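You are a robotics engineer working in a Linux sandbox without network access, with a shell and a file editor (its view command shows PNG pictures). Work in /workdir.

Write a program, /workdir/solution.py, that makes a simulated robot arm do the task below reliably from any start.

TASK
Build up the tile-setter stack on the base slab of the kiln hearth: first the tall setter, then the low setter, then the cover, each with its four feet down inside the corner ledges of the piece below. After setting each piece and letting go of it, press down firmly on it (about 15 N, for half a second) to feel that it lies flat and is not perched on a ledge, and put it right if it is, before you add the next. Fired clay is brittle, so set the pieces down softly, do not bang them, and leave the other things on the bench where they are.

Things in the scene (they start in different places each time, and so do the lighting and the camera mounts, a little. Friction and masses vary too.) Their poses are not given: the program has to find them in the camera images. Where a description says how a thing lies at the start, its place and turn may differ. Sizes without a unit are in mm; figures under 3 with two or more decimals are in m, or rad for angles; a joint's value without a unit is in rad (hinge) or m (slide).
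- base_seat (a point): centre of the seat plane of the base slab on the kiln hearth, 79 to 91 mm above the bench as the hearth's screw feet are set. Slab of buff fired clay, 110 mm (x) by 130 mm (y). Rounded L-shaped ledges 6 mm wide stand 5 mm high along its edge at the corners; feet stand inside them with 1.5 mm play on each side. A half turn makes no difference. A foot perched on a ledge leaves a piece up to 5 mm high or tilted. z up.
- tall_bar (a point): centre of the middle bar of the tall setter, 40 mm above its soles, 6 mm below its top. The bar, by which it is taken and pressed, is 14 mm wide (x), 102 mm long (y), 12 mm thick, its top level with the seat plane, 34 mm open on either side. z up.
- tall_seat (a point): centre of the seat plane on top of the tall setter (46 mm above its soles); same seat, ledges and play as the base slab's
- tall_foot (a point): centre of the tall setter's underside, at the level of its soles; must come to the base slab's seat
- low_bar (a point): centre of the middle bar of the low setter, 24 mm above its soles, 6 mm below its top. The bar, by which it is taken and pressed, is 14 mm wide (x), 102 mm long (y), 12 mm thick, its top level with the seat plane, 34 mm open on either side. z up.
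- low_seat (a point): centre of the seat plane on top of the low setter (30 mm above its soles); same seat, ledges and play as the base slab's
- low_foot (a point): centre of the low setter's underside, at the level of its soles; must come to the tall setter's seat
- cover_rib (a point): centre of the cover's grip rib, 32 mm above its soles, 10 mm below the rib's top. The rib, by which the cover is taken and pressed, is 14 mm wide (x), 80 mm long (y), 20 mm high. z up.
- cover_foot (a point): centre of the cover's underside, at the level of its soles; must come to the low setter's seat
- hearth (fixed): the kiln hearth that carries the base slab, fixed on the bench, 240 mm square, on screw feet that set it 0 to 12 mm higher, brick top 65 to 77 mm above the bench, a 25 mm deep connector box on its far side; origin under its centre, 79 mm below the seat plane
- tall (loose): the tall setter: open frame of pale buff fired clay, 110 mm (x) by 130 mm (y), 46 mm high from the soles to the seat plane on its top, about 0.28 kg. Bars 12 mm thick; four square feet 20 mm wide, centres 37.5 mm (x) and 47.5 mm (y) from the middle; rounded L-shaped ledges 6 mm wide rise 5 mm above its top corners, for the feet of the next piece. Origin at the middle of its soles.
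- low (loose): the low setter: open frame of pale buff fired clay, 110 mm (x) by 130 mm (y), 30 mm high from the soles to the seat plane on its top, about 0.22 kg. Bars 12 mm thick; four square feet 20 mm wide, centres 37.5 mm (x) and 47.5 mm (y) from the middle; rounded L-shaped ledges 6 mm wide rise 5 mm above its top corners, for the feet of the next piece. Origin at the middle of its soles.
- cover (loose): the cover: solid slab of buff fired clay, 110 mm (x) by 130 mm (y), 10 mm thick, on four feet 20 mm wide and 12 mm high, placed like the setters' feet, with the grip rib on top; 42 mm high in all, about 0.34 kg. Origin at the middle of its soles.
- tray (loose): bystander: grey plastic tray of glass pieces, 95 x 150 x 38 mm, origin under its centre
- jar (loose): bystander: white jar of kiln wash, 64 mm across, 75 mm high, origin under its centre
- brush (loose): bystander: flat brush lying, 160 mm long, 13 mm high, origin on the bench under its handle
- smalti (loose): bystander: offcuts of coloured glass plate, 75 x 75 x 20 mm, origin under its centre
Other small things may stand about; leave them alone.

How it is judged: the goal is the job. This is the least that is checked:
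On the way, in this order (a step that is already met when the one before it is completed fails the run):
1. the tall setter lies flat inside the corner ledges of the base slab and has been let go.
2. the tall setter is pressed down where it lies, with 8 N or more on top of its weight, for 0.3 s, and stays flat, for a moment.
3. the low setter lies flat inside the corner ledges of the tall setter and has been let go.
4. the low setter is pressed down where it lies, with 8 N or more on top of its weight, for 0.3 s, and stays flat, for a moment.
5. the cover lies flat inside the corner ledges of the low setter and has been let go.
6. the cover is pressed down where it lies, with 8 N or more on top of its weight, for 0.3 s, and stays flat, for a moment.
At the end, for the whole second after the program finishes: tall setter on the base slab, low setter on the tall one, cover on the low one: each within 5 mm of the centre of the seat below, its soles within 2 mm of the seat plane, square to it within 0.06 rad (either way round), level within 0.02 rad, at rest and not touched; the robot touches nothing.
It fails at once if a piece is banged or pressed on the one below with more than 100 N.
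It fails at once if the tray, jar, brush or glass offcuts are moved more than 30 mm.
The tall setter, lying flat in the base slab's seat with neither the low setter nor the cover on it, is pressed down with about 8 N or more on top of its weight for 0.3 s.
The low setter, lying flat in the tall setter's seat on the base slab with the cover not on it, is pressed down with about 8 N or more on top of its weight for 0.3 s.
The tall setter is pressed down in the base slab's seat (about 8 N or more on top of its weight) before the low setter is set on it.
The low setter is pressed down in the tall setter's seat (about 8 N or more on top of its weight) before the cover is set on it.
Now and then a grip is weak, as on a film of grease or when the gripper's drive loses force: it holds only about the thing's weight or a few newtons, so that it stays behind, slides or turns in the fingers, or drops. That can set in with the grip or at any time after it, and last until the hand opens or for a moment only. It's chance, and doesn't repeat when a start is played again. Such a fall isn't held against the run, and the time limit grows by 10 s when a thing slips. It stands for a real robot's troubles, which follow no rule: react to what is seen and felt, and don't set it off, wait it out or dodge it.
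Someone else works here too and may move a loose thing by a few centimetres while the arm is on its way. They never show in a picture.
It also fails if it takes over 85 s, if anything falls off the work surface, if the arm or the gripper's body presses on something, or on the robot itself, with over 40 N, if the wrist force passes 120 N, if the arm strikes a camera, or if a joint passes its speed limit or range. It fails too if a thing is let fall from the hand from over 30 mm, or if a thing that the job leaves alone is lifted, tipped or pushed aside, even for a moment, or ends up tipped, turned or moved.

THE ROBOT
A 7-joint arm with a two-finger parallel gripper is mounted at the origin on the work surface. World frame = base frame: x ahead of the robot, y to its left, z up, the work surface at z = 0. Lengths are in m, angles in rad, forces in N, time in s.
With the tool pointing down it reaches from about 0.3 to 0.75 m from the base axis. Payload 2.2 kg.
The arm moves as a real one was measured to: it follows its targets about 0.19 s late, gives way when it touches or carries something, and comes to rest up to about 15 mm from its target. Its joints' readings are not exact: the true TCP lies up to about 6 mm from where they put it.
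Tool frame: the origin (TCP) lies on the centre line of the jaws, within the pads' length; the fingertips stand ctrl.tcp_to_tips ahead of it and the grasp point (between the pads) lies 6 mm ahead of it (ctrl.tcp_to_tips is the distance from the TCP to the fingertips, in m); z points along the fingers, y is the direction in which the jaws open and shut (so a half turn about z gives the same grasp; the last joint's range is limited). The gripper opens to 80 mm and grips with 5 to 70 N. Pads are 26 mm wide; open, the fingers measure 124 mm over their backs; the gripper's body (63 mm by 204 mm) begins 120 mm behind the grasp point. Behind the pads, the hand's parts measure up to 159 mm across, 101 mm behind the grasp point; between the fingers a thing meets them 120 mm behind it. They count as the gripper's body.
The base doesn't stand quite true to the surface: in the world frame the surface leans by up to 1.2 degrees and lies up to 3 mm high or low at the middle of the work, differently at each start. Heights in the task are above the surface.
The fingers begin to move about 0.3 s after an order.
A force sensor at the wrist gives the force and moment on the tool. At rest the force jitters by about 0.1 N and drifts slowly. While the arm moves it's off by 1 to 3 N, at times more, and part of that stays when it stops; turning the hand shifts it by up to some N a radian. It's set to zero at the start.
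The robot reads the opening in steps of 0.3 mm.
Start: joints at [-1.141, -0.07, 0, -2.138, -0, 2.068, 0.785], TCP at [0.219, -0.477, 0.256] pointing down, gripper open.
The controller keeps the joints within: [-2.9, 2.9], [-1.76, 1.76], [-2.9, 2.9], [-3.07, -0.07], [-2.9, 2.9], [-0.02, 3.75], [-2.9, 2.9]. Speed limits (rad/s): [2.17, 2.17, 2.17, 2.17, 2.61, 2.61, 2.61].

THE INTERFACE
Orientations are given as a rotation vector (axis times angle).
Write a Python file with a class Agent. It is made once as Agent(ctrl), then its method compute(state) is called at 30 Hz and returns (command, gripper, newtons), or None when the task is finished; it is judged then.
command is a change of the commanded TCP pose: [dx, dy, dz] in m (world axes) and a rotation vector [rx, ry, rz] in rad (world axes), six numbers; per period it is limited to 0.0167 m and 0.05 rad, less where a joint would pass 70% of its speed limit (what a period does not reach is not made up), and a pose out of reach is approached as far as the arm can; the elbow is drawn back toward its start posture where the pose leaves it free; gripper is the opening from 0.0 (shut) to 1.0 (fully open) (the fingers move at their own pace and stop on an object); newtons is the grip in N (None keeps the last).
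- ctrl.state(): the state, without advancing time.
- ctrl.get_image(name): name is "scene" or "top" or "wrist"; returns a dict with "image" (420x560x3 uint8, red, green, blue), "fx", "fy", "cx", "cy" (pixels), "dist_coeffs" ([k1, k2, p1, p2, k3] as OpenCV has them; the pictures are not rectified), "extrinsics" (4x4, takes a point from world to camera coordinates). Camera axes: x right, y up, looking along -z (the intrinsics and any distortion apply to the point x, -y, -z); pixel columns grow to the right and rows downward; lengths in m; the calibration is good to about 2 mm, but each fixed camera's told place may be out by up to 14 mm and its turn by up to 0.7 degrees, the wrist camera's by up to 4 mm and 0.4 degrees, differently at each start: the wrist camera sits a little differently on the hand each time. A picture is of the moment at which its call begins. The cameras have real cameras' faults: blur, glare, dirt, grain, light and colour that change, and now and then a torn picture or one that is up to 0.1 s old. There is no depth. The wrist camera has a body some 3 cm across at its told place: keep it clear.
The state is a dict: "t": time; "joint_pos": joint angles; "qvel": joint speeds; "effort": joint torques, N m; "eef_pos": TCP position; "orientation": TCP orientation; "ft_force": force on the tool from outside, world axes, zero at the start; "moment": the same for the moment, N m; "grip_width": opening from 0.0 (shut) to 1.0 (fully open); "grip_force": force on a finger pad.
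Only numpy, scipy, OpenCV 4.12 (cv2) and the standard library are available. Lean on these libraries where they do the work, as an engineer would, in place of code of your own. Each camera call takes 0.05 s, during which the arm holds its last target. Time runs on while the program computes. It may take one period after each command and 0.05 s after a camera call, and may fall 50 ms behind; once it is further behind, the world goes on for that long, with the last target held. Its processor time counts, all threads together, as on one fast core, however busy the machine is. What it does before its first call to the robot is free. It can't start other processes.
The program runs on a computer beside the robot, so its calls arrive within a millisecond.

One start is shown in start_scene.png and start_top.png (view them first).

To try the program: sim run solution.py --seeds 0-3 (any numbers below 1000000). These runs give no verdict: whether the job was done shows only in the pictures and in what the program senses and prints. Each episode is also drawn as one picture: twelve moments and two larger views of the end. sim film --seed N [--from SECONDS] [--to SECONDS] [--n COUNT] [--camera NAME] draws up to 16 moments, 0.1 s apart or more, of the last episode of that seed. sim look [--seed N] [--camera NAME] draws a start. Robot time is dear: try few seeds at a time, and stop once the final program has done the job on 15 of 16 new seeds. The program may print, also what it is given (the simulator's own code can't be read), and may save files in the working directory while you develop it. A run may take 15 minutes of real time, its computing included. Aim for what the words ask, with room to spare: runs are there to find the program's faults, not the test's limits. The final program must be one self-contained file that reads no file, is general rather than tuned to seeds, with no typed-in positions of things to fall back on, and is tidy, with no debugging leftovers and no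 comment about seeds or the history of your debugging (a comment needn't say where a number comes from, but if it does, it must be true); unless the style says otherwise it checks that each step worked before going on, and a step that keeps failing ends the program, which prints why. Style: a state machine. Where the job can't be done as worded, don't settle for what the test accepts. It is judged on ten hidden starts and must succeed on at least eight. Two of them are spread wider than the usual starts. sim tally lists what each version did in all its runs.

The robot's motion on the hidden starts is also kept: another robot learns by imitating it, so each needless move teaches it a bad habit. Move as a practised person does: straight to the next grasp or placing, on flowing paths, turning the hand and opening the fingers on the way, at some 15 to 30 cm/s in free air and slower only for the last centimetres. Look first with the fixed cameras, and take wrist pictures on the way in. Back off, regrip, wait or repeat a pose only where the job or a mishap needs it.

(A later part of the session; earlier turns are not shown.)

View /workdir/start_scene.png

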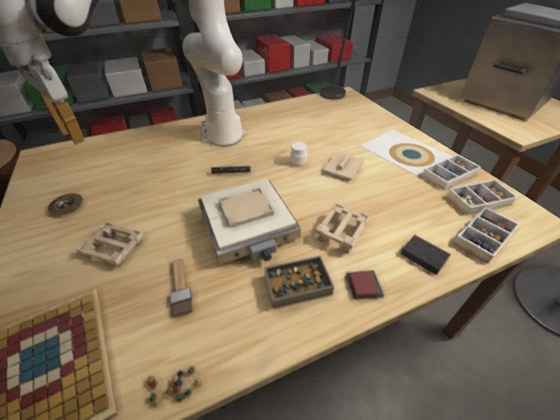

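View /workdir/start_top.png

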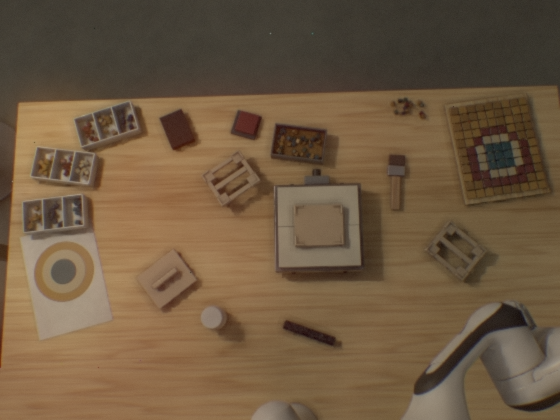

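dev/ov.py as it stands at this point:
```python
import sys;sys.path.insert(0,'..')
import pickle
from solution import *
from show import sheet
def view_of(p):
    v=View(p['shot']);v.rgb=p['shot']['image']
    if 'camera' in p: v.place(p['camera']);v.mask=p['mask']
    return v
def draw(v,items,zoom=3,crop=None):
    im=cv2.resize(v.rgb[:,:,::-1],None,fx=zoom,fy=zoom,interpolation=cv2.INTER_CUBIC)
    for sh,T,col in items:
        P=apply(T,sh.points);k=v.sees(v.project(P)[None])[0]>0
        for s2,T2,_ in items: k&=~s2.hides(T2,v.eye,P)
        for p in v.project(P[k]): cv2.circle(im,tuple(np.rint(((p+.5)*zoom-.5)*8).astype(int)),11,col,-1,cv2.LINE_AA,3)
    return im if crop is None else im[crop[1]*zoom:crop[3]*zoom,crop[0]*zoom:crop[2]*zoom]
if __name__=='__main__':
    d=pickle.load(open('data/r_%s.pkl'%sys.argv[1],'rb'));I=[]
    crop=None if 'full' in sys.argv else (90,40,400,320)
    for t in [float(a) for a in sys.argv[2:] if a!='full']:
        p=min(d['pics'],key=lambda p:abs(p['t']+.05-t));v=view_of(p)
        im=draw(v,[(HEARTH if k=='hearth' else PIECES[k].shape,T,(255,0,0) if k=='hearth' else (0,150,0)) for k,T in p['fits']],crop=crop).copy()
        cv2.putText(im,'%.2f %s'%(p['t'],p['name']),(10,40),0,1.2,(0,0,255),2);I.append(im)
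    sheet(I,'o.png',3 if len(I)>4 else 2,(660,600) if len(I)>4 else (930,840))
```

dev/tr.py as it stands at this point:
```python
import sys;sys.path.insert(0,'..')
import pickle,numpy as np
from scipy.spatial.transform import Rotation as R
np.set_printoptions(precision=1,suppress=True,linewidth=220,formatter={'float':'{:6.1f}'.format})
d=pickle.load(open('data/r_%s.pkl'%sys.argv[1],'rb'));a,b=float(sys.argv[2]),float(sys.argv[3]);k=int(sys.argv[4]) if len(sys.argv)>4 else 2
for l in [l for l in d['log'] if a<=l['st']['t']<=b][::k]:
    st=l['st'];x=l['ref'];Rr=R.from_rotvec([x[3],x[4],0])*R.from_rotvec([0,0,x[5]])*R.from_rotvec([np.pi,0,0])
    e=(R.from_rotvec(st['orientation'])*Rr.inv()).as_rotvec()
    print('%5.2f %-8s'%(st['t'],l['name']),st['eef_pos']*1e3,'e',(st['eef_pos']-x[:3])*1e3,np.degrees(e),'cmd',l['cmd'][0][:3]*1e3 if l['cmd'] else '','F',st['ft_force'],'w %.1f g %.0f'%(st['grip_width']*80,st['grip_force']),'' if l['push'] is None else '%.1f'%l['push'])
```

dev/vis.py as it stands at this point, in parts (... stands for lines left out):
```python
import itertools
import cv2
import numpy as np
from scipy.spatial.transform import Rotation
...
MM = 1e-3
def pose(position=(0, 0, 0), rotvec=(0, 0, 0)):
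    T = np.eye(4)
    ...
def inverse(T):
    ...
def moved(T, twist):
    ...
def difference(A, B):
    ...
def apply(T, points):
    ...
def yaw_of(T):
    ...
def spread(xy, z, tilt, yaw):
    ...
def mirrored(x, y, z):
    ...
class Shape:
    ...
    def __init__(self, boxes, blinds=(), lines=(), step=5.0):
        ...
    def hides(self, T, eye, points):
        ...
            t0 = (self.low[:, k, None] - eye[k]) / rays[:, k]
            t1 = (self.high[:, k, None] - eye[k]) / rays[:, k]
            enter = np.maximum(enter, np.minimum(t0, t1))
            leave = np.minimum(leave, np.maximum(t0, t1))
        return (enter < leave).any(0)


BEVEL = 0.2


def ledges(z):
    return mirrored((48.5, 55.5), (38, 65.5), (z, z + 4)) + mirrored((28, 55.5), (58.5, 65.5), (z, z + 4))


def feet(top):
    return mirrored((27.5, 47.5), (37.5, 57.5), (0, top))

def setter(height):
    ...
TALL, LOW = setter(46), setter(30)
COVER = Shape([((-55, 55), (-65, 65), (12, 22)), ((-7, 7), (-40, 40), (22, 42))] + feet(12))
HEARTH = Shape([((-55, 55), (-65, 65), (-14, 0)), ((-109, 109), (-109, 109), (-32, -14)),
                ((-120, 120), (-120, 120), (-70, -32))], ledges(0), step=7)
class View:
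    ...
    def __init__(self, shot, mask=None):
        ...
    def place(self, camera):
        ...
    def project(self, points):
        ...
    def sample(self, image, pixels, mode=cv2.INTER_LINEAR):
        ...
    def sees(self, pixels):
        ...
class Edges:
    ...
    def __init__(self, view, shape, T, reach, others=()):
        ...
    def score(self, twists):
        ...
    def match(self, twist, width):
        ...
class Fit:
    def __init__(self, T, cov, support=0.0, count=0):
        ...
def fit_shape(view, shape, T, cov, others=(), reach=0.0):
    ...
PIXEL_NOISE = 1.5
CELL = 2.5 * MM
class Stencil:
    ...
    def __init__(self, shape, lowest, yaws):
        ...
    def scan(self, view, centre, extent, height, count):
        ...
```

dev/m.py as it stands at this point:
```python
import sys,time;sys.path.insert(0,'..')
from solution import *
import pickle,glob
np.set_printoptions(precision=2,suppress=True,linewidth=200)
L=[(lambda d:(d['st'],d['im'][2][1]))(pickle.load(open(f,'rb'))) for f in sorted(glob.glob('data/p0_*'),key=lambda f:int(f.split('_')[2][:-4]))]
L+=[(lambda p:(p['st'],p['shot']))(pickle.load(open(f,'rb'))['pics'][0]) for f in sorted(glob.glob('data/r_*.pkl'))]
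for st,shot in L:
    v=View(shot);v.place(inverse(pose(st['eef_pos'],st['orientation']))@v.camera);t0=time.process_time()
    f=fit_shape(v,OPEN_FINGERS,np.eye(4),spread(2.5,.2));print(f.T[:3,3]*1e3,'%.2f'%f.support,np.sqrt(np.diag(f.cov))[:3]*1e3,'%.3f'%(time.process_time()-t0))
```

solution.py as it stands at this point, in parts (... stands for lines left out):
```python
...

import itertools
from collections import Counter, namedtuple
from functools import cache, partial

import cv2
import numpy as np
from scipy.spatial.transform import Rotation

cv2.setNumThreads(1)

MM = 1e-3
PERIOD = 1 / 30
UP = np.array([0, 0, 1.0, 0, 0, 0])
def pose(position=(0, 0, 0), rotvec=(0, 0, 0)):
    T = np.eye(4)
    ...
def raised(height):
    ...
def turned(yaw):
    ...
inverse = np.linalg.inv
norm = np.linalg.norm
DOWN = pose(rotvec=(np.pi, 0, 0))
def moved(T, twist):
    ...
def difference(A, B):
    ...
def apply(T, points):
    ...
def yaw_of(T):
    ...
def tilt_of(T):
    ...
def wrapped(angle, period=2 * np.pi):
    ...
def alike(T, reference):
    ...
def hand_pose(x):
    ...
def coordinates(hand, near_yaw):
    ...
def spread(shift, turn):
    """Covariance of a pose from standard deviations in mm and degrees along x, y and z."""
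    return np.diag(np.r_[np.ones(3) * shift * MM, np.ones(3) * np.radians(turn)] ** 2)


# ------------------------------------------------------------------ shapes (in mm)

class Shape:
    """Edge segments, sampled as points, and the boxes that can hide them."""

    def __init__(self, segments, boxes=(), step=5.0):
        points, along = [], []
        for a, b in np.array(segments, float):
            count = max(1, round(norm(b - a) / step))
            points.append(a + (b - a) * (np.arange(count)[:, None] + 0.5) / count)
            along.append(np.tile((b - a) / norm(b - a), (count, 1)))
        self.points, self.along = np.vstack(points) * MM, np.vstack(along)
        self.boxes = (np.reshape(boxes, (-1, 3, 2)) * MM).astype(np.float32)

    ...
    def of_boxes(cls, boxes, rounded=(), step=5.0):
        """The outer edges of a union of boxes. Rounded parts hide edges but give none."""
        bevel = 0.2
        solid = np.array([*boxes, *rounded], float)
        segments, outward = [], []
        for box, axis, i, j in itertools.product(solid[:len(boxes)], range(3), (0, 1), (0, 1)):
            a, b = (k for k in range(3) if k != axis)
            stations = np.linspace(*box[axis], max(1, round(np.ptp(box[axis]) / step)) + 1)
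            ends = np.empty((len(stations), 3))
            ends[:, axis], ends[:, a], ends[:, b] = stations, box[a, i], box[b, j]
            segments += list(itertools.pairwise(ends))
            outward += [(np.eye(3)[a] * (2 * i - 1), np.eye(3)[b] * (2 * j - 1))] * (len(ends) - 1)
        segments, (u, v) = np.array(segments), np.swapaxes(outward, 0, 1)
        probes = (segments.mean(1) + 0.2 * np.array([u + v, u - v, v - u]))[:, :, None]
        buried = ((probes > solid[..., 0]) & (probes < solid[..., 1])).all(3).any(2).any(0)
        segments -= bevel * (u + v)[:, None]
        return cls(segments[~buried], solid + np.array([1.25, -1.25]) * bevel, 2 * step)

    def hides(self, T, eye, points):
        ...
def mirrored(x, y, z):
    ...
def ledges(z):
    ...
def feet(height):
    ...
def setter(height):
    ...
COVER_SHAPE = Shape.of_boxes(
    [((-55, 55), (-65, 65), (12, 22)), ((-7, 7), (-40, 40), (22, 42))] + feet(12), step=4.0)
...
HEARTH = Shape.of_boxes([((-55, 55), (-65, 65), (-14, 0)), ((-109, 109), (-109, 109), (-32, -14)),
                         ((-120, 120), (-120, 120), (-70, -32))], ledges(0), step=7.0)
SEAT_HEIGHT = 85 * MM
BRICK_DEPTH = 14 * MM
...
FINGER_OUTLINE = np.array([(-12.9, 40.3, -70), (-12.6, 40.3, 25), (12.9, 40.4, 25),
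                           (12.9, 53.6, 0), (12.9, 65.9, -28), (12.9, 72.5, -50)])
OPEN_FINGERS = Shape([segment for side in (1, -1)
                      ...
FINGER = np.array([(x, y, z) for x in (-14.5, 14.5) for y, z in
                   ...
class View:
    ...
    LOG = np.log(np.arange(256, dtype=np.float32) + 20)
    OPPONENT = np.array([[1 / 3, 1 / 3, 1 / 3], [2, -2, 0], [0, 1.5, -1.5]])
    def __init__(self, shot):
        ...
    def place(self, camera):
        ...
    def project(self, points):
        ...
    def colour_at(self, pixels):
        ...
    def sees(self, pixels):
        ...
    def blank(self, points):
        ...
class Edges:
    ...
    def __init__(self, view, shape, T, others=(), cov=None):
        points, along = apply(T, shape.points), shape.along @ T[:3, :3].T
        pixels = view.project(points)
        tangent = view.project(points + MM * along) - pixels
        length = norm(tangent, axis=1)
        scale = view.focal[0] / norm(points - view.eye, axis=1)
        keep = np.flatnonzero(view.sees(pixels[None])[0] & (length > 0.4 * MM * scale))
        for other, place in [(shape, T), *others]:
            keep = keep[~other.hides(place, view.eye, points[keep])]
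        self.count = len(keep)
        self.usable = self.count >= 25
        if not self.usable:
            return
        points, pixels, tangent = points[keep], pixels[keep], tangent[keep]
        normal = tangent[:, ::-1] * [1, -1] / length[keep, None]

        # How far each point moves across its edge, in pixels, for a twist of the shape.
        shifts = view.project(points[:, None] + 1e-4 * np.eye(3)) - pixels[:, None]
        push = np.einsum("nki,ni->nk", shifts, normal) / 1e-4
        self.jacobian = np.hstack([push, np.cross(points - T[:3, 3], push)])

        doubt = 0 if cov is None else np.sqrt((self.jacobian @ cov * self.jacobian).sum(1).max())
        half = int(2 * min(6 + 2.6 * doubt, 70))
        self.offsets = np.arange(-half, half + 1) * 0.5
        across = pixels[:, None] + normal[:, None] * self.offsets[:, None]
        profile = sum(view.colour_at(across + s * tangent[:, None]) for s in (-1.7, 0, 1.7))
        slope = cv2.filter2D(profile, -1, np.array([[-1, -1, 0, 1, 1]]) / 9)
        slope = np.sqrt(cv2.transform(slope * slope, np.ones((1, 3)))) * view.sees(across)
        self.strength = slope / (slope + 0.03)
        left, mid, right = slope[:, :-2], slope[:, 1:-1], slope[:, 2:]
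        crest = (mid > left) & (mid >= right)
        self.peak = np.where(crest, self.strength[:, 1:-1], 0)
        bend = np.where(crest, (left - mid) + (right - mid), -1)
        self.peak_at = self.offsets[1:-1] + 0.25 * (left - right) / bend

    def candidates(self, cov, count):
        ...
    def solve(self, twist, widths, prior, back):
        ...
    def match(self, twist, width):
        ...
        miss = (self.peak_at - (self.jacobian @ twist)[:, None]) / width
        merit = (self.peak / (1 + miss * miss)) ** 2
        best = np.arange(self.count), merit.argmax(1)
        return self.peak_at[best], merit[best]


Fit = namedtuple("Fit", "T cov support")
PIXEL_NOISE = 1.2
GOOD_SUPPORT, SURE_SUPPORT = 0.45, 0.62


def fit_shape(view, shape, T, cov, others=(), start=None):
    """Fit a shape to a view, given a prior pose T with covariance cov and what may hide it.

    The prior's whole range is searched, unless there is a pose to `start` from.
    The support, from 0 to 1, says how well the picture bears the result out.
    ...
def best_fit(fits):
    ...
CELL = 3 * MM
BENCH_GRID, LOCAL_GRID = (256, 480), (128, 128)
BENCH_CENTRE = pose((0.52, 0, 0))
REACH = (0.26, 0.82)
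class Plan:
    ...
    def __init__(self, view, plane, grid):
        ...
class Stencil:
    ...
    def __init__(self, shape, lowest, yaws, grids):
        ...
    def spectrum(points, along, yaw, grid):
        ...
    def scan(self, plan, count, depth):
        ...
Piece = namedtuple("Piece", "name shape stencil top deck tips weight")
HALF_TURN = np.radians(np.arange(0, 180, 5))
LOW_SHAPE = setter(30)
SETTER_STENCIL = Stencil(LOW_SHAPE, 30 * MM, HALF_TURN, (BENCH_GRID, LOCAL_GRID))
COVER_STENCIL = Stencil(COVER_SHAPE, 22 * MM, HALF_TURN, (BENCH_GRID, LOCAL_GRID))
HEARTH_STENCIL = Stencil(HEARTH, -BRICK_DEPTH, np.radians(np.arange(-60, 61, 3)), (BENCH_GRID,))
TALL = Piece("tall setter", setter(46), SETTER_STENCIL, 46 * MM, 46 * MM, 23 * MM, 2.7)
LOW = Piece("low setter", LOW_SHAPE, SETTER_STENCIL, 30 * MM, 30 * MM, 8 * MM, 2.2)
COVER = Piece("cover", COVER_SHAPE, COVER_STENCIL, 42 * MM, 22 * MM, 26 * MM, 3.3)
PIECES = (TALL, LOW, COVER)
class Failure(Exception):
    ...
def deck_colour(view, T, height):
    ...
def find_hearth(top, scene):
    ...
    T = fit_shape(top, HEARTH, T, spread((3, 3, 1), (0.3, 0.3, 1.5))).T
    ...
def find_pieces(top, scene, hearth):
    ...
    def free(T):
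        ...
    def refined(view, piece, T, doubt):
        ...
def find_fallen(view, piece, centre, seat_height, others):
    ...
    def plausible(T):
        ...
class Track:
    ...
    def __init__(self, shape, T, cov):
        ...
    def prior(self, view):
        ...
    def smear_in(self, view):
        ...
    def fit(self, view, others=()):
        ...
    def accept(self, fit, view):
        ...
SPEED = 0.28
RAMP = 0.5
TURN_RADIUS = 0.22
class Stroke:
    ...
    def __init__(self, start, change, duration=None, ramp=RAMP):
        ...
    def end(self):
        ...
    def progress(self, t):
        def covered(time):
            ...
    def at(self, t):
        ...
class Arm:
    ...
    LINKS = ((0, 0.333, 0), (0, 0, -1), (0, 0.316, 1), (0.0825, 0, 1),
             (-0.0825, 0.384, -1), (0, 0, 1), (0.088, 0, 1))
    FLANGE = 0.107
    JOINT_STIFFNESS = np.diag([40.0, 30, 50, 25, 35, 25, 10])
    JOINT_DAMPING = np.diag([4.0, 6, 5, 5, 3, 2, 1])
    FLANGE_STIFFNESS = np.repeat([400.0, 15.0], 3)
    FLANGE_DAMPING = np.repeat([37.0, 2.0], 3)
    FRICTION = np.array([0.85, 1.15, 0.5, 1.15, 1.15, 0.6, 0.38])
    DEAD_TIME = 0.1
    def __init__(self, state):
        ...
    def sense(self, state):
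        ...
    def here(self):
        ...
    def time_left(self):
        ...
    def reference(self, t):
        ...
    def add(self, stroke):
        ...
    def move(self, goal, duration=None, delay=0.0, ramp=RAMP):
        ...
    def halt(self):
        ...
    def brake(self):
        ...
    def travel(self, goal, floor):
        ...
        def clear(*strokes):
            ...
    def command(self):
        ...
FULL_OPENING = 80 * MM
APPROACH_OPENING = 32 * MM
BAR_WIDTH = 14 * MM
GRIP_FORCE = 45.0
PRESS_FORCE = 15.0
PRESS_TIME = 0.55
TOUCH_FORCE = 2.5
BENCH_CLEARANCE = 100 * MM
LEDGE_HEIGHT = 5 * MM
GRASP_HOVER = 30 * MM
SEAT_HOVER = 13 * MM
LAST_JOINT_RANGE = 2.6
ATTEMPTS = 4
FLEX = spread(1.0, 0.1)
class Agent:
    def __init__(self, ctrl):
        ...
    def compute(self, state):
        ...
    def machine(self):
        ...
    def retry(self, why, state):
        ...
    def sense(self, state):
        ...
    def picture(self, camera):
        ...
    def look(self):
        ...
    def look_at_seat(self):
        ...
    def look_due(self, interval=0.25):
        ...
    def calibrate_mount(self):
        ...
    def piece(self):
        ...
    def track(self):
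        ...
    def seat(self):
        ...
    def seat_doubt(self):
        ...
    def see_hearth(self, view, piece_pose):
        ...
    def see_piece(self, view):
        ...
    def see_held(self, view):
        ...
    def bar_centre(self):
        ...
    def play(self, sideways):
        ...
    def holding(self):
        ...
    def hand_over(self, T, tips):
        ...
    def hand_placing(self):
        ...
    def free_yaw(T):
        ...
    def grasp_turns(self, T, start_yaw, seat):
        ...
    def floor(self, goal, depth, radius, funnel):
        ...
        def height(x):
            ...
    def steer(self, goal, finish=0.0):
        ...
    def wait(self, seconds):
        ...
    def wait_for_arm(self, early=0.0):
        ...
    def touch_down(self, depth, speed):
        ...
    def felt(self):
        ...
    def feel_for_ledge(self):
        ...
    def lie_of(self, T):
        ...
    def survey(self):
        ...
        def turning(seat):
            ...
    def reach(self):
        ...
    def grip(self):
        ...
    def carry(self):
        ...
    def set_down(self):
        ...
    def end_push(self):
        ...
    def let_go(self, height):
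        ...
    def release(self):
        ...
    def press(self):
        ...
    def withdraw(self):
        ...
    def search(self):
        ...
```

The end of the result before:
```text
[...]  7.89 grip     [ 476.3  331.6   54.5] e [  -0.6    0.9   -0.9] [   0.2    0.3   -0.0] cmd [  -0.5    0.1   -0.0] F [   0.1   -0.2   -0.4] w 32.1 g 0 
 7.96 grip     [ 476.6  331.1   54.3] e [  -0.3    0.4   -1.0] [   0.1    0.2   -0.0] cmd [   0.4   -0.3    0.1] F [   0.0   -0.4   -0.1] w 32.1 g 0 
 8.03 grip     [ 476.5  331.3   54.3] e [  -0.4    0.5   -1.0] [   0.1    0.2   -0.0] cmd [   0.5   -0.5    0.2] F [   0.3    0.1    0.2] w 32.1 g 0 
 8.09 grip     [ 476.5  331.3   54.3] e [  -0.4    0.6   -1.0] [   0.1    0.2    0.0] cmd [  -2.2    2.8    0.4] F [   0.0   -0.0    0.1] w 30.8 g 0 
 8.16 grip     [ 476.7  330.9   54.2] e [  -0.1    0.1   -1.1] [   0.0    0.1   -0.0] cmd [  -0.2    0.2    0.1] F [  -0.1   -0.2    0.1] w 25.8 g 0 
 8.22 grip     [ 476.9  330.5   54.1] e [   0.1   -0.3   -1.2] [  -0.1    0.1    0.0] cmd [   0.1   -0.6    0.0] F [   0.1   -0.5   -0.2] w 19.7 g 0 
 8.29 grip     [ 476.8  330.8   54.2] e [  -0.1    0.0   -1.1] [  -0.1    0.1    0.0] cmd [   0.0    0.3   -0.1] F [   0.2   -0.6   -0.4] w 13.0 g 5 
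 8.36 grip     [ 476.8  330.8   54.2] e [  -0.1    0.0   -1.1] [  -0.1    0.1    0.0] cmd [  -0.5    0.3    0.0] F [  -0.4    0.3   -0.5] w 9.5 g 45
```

```bash
cd /workdir/dev; python3 ov.py 37168 7.55 7.8 8.05 8.3 full; cp o.png o1.png; python3 ov.py 67677 13.59 14.53 14.78 16.16; python3 tr.py 91198 11.0 12.7 3;python3 tr.py 91198 24.2 25.8 3
```

View /workdir/dev/o1.png

View /workdir/dev/o.png

```text
11.02 press    [ 514.6  -67.5  168.5] e [  -0.4    0.4    0.6] [   0.2   -0.1    0.1] cmd [   0.6    0.1   -0.7] F [  -0.1   -0.2   -0.2] w 19.7 g 0 
11.12 press    [ 514.6  -67.6  168.4] e [  -0.4    0.4    0.6] [   0.2   -0.1    0.1] cmd [  -0.9   -0.0   -1.5] F [  -0.0   -0.2   -0.2] w 10.5 g 0 
11.22 press    [ 514.4  -67.7  168.1] e [  -0.6    0.2    0.6] [   0.2   -0.1    0.0] cmd [  -0.2    0.2   -0.9] F [  -0.3   -0.3    0.0] w 1.9 g 0 
11.32 press    [ 514.0  -67.7  166.6] e [  -1.1    0.3    0.7] [   0.2    0.1    0.0] cmd [  -0.0    0.1   -1.1] F [  -0.8   -0.3   -0.5] w 0.3 g 0 
11.42 press    [ 513.9  -67.7  164.3] e [  -1.2    0.3    0.9] [   0.2    0.2    0.0] cmd [   0.1    0.1   -0.8] F [  -0.1   -0.3   -0.2] w 0.3 g 0 
11.52 press    [ 514.1  -67.8  161.6] e [  -1.0    0.2    0.6] [   0.2    0.2    0.0] cmd [   0.2   -0.3   -0.7] F [  -0.2   -0.1   -0.4] w 0.3 g 0 
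11.62 press    [ 514.1  -67.7  158.7] e [   0.0    0.0    0.0] [  -0.0    0.0   -0.0] cmd [  -6.4    1.2    1.7] F [  -1.0   -0.2    3.3] w 0.3 g 2 3.8
11.72 press    [ 514.4  -67.8  158.5] e [   0.3   -0.0   -0.1] [  -0.0   -0.1    0.0] cmd [  -0.6    0.1   -2.5] F [  -1.9    0.1    5.0] w 0.3 g 3 7.5
11.82 press    [ 514.3  -67.8  158.5] e [   0.2   -0.0   -0.1] [  -0.0   -0.0    0.0] cmd [  -1.0    0.2   -2.4] F [  -1.0   -0.3    5.2] w 0.3 g 3 11.3
11.92 press    [ 514.1  -67.7  158.2] e [   0.0    0.0   -0.5] [  -0.0    0.0    0.0] cmd [  -1.2   -0.3   -2.4] F [   0.2   -0.3    8.4] w 0.3 g 4 15.0
12.02 press    [ 514.0  -67.7  157.9] e [  -0.1    0.0   -0.8] [  -0.0    0.0    0.0] cmd [   0.3    0.1   -0.1] F [   0.1   -0.3   12.3] w 0.3 g 6 15.0
12.12 press    [ 514.0  -67.7  157.8] e [  -0.1    0.0   -0.8] [   0.0    0.0    0.0] cmd [  -0.0    0.3   -0.3] F [   0.2   -0.2   13.1] w 0.3 g 7 15.3
12.22 press    [ 514.0  -67.7  157.8] e [  -0.1    0.0   -0.8] [  -0.0    0.0    0.0] cmd [  -0.1    0.2   -0.3] F [   0.0   -0.3   13.0] w 0.3 g 7 15.7
12.32 press    [ 514.0  -67.7  157.8] e [  -0.1    0.0   -0.8] [   0.0    0.0    0.0] cmd [  -0.2   -0.5   -0.2] F [   0.2   -0.3   13.3] w 0.3 g 7 16.1
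12.42 press    [ 514.0  -67.7  157.8] e [  -0.1    0.0   -0.9] [   0.0    0.0    0.0] cmd [  -0.0   -0.1   -0.2] F [   0.2   -0.2   13.8] w 0.3 g 7 16.4
12.52 press    [ 513.9  -67.7  157.8] e [  -0.1    0.0   -0.9] [   0.0    0.0    0.0] cmd [  -0.3   -0.5   -0.1] F [   0.2   -0.4   14.0] w 0.3 g 7 16.7
12.67 press    [ 513.9  -67.7  157.7] e [  -0.2    0.0   -0.9] [   0.0    0.1    0.0] cmd [   2.8   -0.4    7.1] F [   0.1   -0.3   14.3] w 0.3 g 7 13.0
24.22 press    [ 515.4  -68.5  199.0] e [   0.4    0.9    0.8] [   0.3   -0.2    0.1] cmd [  -0.6    0.1   -1.6] F [  -0.3   -0.2   -0.4] w 10.5 g 0 
24.32 press    [ 515.3  -68.6  198.7] e [   0.3    0.9    0.9] [   0.3   -0.1    0.1] cmd [   0.1    0.1   -0.8] F [   0.1   -0.2   -0.0] w 1.9 g 0 
24.42 press    [ 514.4  -68.6  197.0] e [  -0.6    0.8    0.8] [   0.3    0.1    0.1] cmd [   0.4   -0.0   -0.7] F [  -0.4   -0.2   -0.2] w 0.3 g 0 
24.52 press    [ 513.7  -68.7  194.3] e [  -1.4    0.7    0.5] [   0.3    0.2    0.1] cmd [  -0.1    0.1   -0.9] F [  -0.2   -0.3    0.1] w 0.3 g 0 
24.62 press    [ 514.0  -68.8  191.7] e [  -1.2    0.6    0.4] [   0.2    0.2    0.1] cmd [   0.1    0.1   -0.8] F [   0.1   -0.1    0.2] w 0.3 g 0 
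24.72 press    [ 514.1  -68.9  189.0] e [  -1.0    0.6    0.2] [   0.2    0.2    0.1] cmd [   0.1   -0.1   -0.1] F [   0.0   -0.5    0.2] w 0.3 g 0 
24.82 press    [ 514.5  -68.9  188.1] e [   0.2    0.0   -0.2] [  -0.0   -0.0    0.0] cmd [  -1.0    0.2   -2.4] F [  -2.0   -0.0    4.9] w 0.3 g 2 6.3
24.92 press    [ 514.4  -69.0  188.0] e [   0.1   -0.0   -0.2] [  -0.0   -0.0    0.0] cmd [  -0.6    0.1   -2.5] F [  -1.3   -0.0    4.8] w 0.3 g 3 10.0
25.02 press    [ 514.0  -68.9  187.6] e [  -0.3    0.0   -0.7] [  -0.0    0.0    0.0] cmd [  -1.0    0.1   -2.5] F [  -0.2    0.1    7.0] w 0.3 g 4 13.8
25.12 press    [ 513.8  -68.9  186.9] e [  -0.5    0.1   -1.4] [  -0.0    0.1    0.0] cmd [   0.2   -0.2   -0.1] F [   0.7    0.1   10.6] w 0.3 g 6 15.0
25.22 press    [ 513.7  -68.8  186.5] e [  -0.6    0.1   -1.7] [  -0.0    0.2    0.0] cmd [  -0.3    0.1   -0.3] F [   1.2   -0.2   12.5] w 0.3 g 6 15.2
25.32 press    [ 513.7  -68.9  186.5] e [  -0.6    0.1   -1.7] [  -0.0    0.2    0.0] cmd [   0.1    0.1   -0.4] F [   0.8   -0.1   12.7] w 0.3 g 6 15.8
25.42 press    [ 513.7  -68.9  186.5] e [  -0.6    0.1   -1.7] [  -0.0    0.2    0.0] cmd [  -0.0   -0.1   -0.4] F [   0.8   -0.1   12.6] w 0.3 g 6 16.4
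25.52 press    [ 513.7  -68.9  186.5] e [  -0.6    0.1   -1.8] [  -0.0    0.2    0.0] cmd [  -0.2    0.0   -0.3] F [   0.9   -0.0   13.2] w 0.3 g 7 16.8
25.62 press    [ 513.7  -68.9  186.4] e [  -0.6    0.0   -1.9] [  -0.0    0.2    0.0] cmd [  -0.2    0.1   -0.2] F [   0.8   -0.0   13.6] w 0.3 g 7 17.2
25.72 press    [ 513.7  -68.9  186.3] e [  -0.6    0.0   -1.9] [  -0.0    0.2    0.0] cmd [   0.1   -0.1   -0.0] F [   0.7   -0.1   14.1] w 0.3 g 7 17.4
```

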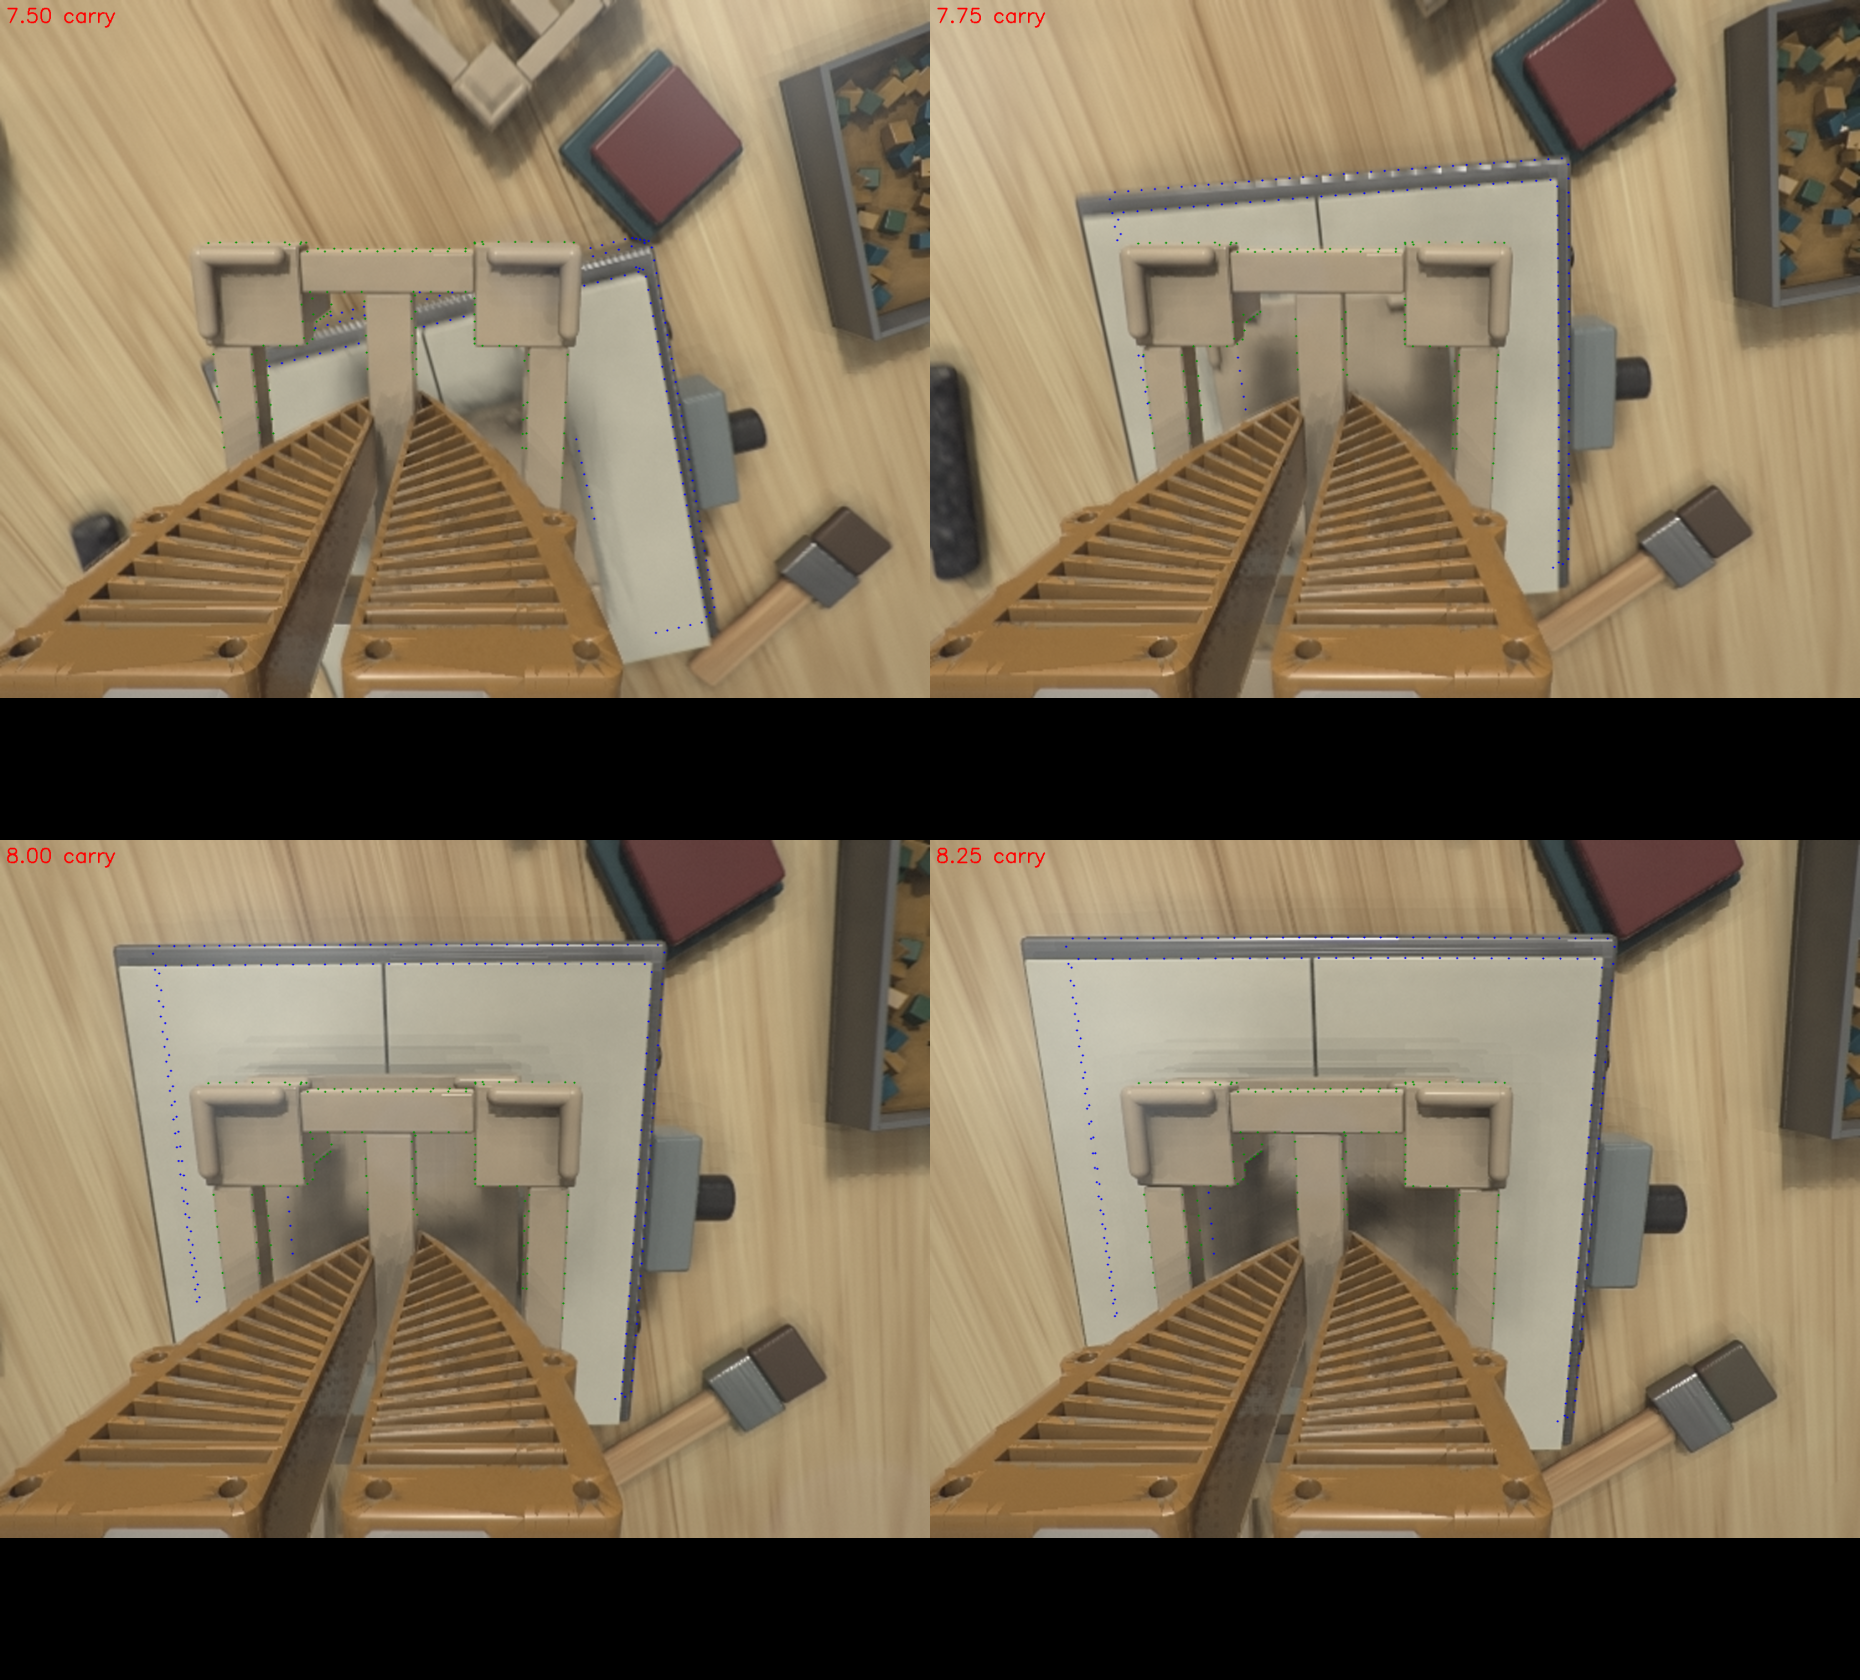

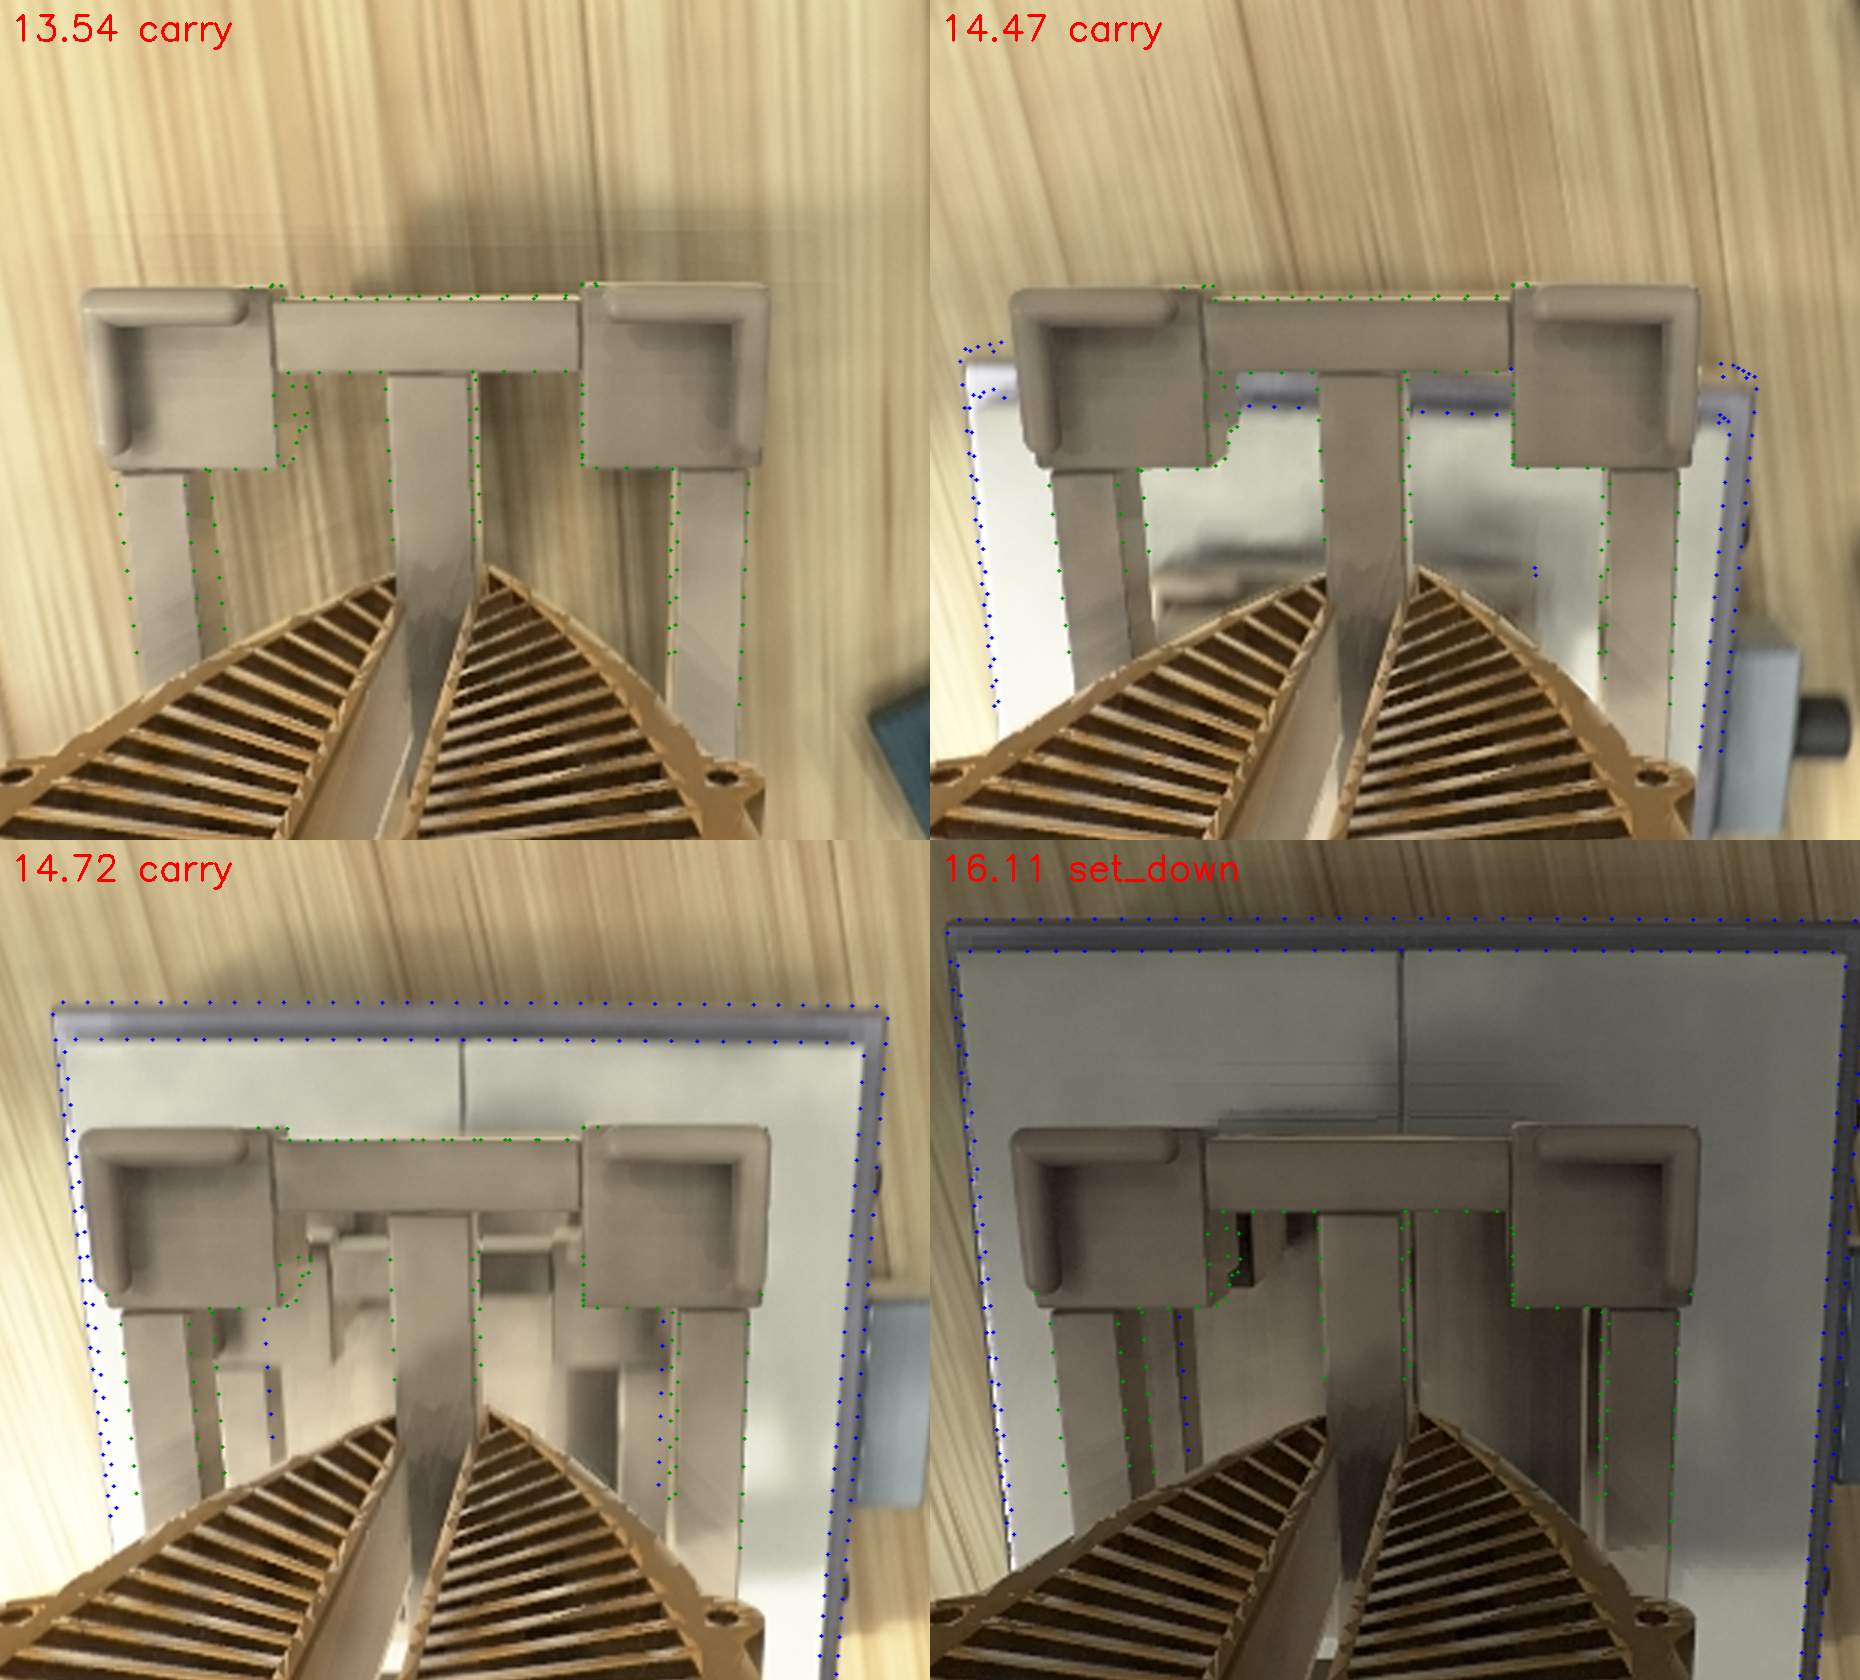

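```bash
cd /workdir; python3 - <<'E'
exec(open('/workdir/dev/ed.py').read())
rep('''        self.jacobian = np.hstack([push, np.cross(points - T[:3, 3], push)])
''','''        self.jacobian = np.hstack([push, np.cross(points - T[:3, 3], push)])

        # Parallel edges too close to tell apart show as one, midway between them.
        parallel = normal @ normal.T
        apart = normal @ pixels.T - (normal * pixels).sum(1)[:, None]
        near = cdist(pixels, pixels) < 0.55 * shape.step * length[keep, None] / MM + 1
        twins = near & (np.abs(parallel) > 0.98) & (np.abs(apart) < MERGE)
        share = twins / twins.sum(1, keepdims=True)
        pixels = pixels + normal * (share * apart).sum(1, keepdims=True)
        self.jacobian = (share * np.sign(parallel)) @ self.jacobian
''')
rep("from scipy.spatial.transform","from scipy.spatial.distance import cdist\nfrom scipy.spatial.transform")
rep("self.points, self.along = np.vstack(points) * MM, np.vstack(along)","self.points, self.along, self.step = np.vstack(points) * MM, np.vstack(along), step * MM")
rep("solid + np.array([1.25, -1.25]) * bevel, 2 * step)","solid + np.array([1.25, -1.25]) * bevel, step)")
rep("            count = max(1, round(norm(b - a) / step))\n","            count = max(1, round(norm(b - a) / step))\n")
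rep("PIXEL_NOISE = 1.2\n","PIXEL_NOISE = 1.2\nMERGE = 2.5\n")
rep("        bevel = 0.2\n","        bevel = BEVEL\n");rep("class Shape:","BEVEL = 0.2\n\n\nclass Shape:")
save()
E
cd dev; cat > q.py <<'E'
import sys;sys.path.insert(0,'..')
from ov import *
import solution as S,glob
from multiprocessing import Pool
np.set_printoptions(precision=2,suppress=True,linewidth=200)
U=np.array([1e3]*3+[57.3]*3)
D=[]
for f in sorted(glob.glob('data/r_*.pkl')):
    d=pickle.load(open(f,'rb'));first=None
    for p in d['pics']:
        if p['name']=='reach': first=None
        if p['name']=='carry' and p['fits']:
            k,T=p['fits'][0];H=pose(p['st']['eef_pos'],p['st']['orientation']);v=view_of(p);v.place(inverse(H)@v.camera)
            if first is None: first=inverse(H)@T;n=0
            n+=1
            if n<7: D.append((k,v,first))
def mk(h,b=25,ri=41,ro=53,ei=51,eo=63):
    z=(h-12,h);return Shape.of_boxes(mirrored((b,55),(b+10,65),z)+mirrored((ri,ro),(-b-10,b+10),z)+mirrored((-b,b),(ei,eo),z)+[((-7,7),(-ei,ei),z)]+feet(z[0]),ledges(h))
def ev(a):
    bev,mer,kw=a;S.BEVEL=bev;S.MERGE=mer
    sh=[mk(46,**kw),mk(30,**kw),Shape.of_boxes([((-55,55),(-65,65),(12,22)),((-7,7),(-40,40),(22,42))]+feet(12),step=4.)]
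    R=[[],[],[]]
    for k,v,T in D:
        f=fit_shape(v,sh[k],T,spread((3,1.2,3),(.5,3,.5)),start=T);R[k].append(np.r_[difference(f.T,T)*U,f.support])
    s=np.array(R[0]+R[1]);c=np.array(R[2])
    return '%s\n   setter %s sd %s\n   cover  %s sd %s'%(a,s.mean(0),s.std(0),c.mean(0),c.std(0))
if __name__=='__main__':
    print(len(D))
    with Pool(4) as p: print('\n'.join(p.map(ev,eval(sys.argv[1]))))
E
export OMP_NUM_THREADS=1 OPENBLAS_NUM_THREADS=1; python3 q.py "[(b,m,{}) for b in (.05,.2,.35,.5) for m in (.01,1.5,2.2,3)]+[(.2,2.2,k) for k in [dict(b=24.5),dict(b=25.5),dict(ro=52.5),dict(ro=53.5),dict(eo=62.5),dict(eo=63.5)]]"
```

```text
89
(0.05, 0.01, {})
   setter [-0.51 -0.06 -0.68  0.09 -1.   -0.02  0.61] sd [0.51 0.18 0.52 0.08 0.7  0.09 0.04]
   cover  [-0.15 -0.03  0.49  0.02 -0.17  0.01  0.63] sd [0.23 0.37 0.7  0.16 0.51 0.11 0.09]
(0.05, 1.5, {})
   setter [-0.26 -0.06 -0.52  0.1  -0.6  -0.01  0.62] sd [0.52 0.19 0.44 0.08 0.64 0.1  0.04]
   cover  [ 0.13 -0.01  0.92  0.02  0.64  0.03  0.65] sd [0.25 0.38 0.62 0.17 0.44 0.12 0.09]
(0.05, 2.2, {})
   setter [-0.29 -0.11 -0.42  0.1  -0.64  0.01  0.62] sd [0.54 0.18 0.51 0.07 0.64 0.11 0.04]
   cover  [ 0.13 -0.01  0.92  0.02  0.64  0.03  0.65] sd [0.25 0.38 0.62 0.17 0.44 0.12 0.09]
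(0.05, 3, {})
   setter [-0.3  -0.29 -0.03  0.1  -0.59  0.05  0.6 ] sd [0.51 0.25 0.69 0.09 0.62 0.11 0.04]
   cover  [ 0.13 -0.01  0.92  0.02  0.64  0.03  0.65] sd [0.25 0.38 0.62 0.17 0.44 0.12 0.09]
(0.2, 0.01, {})
   setter [-0.26 -0.02 -0.36  0.07 -0.53 -0.01  0.64] sd [0.46 0.18 0.44 0.09 0.68 0.09 0.04]
   cover  [ 0.04  0.04 -0.11  0.01 -0.09  0.02  0.63] sd [0.24 0.37 0.69 0.17 0.46 0.11 0.09]
(0.2, 1.5, {})
   setter [-0.02 -0.02 -0.24  0.07 -0.2   0.01  0.65] sd [0.42 0.18 0.39 0.1  0.53 0.09 0.04]
   cover  [0.31 0.06 0.29 0.01 0.65 0.03 0.65] sd [0.24 0.38 0.64 0.17 0.44 0.12 0.09]
(0.2, 2.2, {})
   setter [-0.   -0.06 -0.17  0.07 -0.2   0.02  0.64] sd [0.46 0.2  0.57 0.1  0.57 0.09 0.04]
   cover  [0.31 0.06 0.29 0.01 0.65 0.03 0.65] sd [0.24 0.38 0.64 0.17 0.44 0.12 0.09]
(0.2, 3, {})
   setter [ 0.03 -0.15  0.04  0.04 -0.11  0.01  0.62] sd [0.5  0.3  0.85 0.11 0.58 0.1  0.04]
   cover  [0.31 0.06 0.29 0.01 0.65 0.03 0.65] sd [0.24 0.38 0.64 0.17 0.44 0.12 0.09]
(0.35, 0.01, {})
   setter [ 0.16  0.01 -0.03  0.    0.17  0.02  0.65] sd [0.51 0.2  0.55 0.12 0.75 0.09 0.04]
   cover  [ 0.21  0.07 -0.65  0.03 -0.07  0.02  0.63] sd [0.26 0.37 0.69 0.16 0.43 0.12 0.09]
(0.35, 1.5, {})
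   setter [ 0.22  0.01 -0.    0.01  0.27  0.03  0.65] sd [0.5  0.21 0.49 0.12 0.6  0.08 0.04]
   cover  [ 0.47  0.09 -0.28  0.03  0.63  0.02  0.65] sd [0.24 0.39 0.65 0.16 0.43 0.12 0.09]
(0.35, 2.2, {})
   setter [ 0.21  0.04 -0.09  0.01  0.19  0.02  0.64] sd [0.59 0.27 0.59 0.11 0.63 0.09 0.04]
   cover  [ 0.47  0.09 -0.28  0.03  0.63  0.02  0.65] sd [0.24 0.39 0.65 0.16 0.43 0.12 0.09]
(0.35, 3, {})
   setter [ 0.23  0.02 -0.03 -0.03  0.22 -0.01  0.63] sd [0.6  0.37 0.84 0.12 0.6  0.1  0.05]
   cover  [ 0.47  0.09 -0.28  0.03  0.63  0.02  0.65] sd [0.24 0.39 0.65 0.16 0.43 0.12 0.09]
(0.5, 0.01, {})
   setter [ 0.54  0.04  0.22 -0.05  0.77  0.04  0.62] sd [0.66 0.21 0.65 0.1  0.91 0.1  0.04]
   cover  [ 0.33  0.13 -1.28  0.04 -0.05  0.03  0.64] sd [0.37 0.36 0.63 0.12 0.45 0.13 0.09]
(0.5, 1.5, {})
   setter [ 0.56  0.05  0.21 -0.05  0.82  0.05  0.62] sd [0.54 0.22 0.63 0.1  0.7  0.1  0.04]
   cover  [ 0.53  0.14 -1.    0.04  0.46  0.03  0.66] sd [0.4  0.37 0.62 0.12 0.52 0.13 0.1 ]
(0.5, 2.2, {})
   setter [ 0.45  0.12 -0.05 -0.08  0.58  0.    0.62] sd [0.65 0.29 0.57 0.11 0.72 0.1  0.05]
   cover  [ 0.53  0.14 -1.    0.04  0.46  0.03  0.66] sd [0.4  0.37 0.62 0.12 0.52 0.13 0.1 ]
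(0.5, 3, {})
   setter [ 0.48  0.18 -0.2  -0.12  0.58 -0.05  0.62] sd [0.65 0.36 0.72 0.11 0.68 0.15 0.05]
   cover  [ 0.53  0.14 -1.    0.04  0.46  0.03  0.66] sd [0.4  0.37 0.62 0.12 0.52 0.13 0.1 ]
(0.2, 2.2, {'b': 24.5})
   setter [ 0.02 -0.08 -0.14  0.07 -0.21  0.04  0.61] sd [0.48 0.19 0.57 0.08 0.57 0.1  0.04]
   cover  [0.31 0.06 0.29 0.01 0.65 0.03 0.65] sd [0.24 0.38 0.64 0.17 0.44 0.12 0.09]
(0.2, 2.2, {'b': 25.5})
   setter [-0.16 -0.08 -0.11  0.07 -0.3   0.02  0.62] sd [0.48 0.2  0.57 0.09 0.49 0.11 0.04]
   cover  [0.31 0.06 0.29 0.01 0.65 0.03 0.65] sd [0.24 0.38 0.64 0.17 0.44 0.12 0.09]
(0.2, 2.2, {'ro': 52.5})
   setter [-0.    0.02 -0.67  0.08 -0.27  0.02  0.64] sd [0.49 0.23 0.64 0.11 0.57 0.12 0.04]
   cover  [0.31 0.06 0.29 0.01 0.65 0.03 0.65] sd [0.24 0.38 0.64 0.17 0.44 0.12 0.09]
(0.2, 2.2, {'ro': 53.5})
   setter [ 0.01 -0.17  0.22  0.06 -0.13  0.04  0.62] sd [0.5  0.17 0.58 0.08 0.59 0.09 0.04]
   cover  [0.31 0.06 0.29 0.01 0.65 0.03 0.65] sd [0.24 0.38 0.64 0.17 0.44 0.12 0.09]
(0.2, 2.2, {'eo': 62.5})
   setter [ 0.14 -0.08 -0.12  0.08 -0.01  0.04  0.62] sd [0.63 0.21 0.54 0.09 0.67 0.11 0.04]
   cover  [0.31 0.06 0.29 0.01 0.65 0.03 0.65] sd [0.24 0.38 0.64 0.17 0.44 0.12 0.09]
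(0.2, 2.2, {'eo': 63.5})
   setter [-0.41 -0.08 -0.19  0.08 -0.53 -0.    0.63] sd [0.48 0.21 0.53 0.1  0.58 0.12 0.04]
   cover  [0.31 0.06 0.29 0.01 0.65 0.03 0.65] sd [0.24 0.38 0.64 0.17 0.44 0.12 0.09]
```

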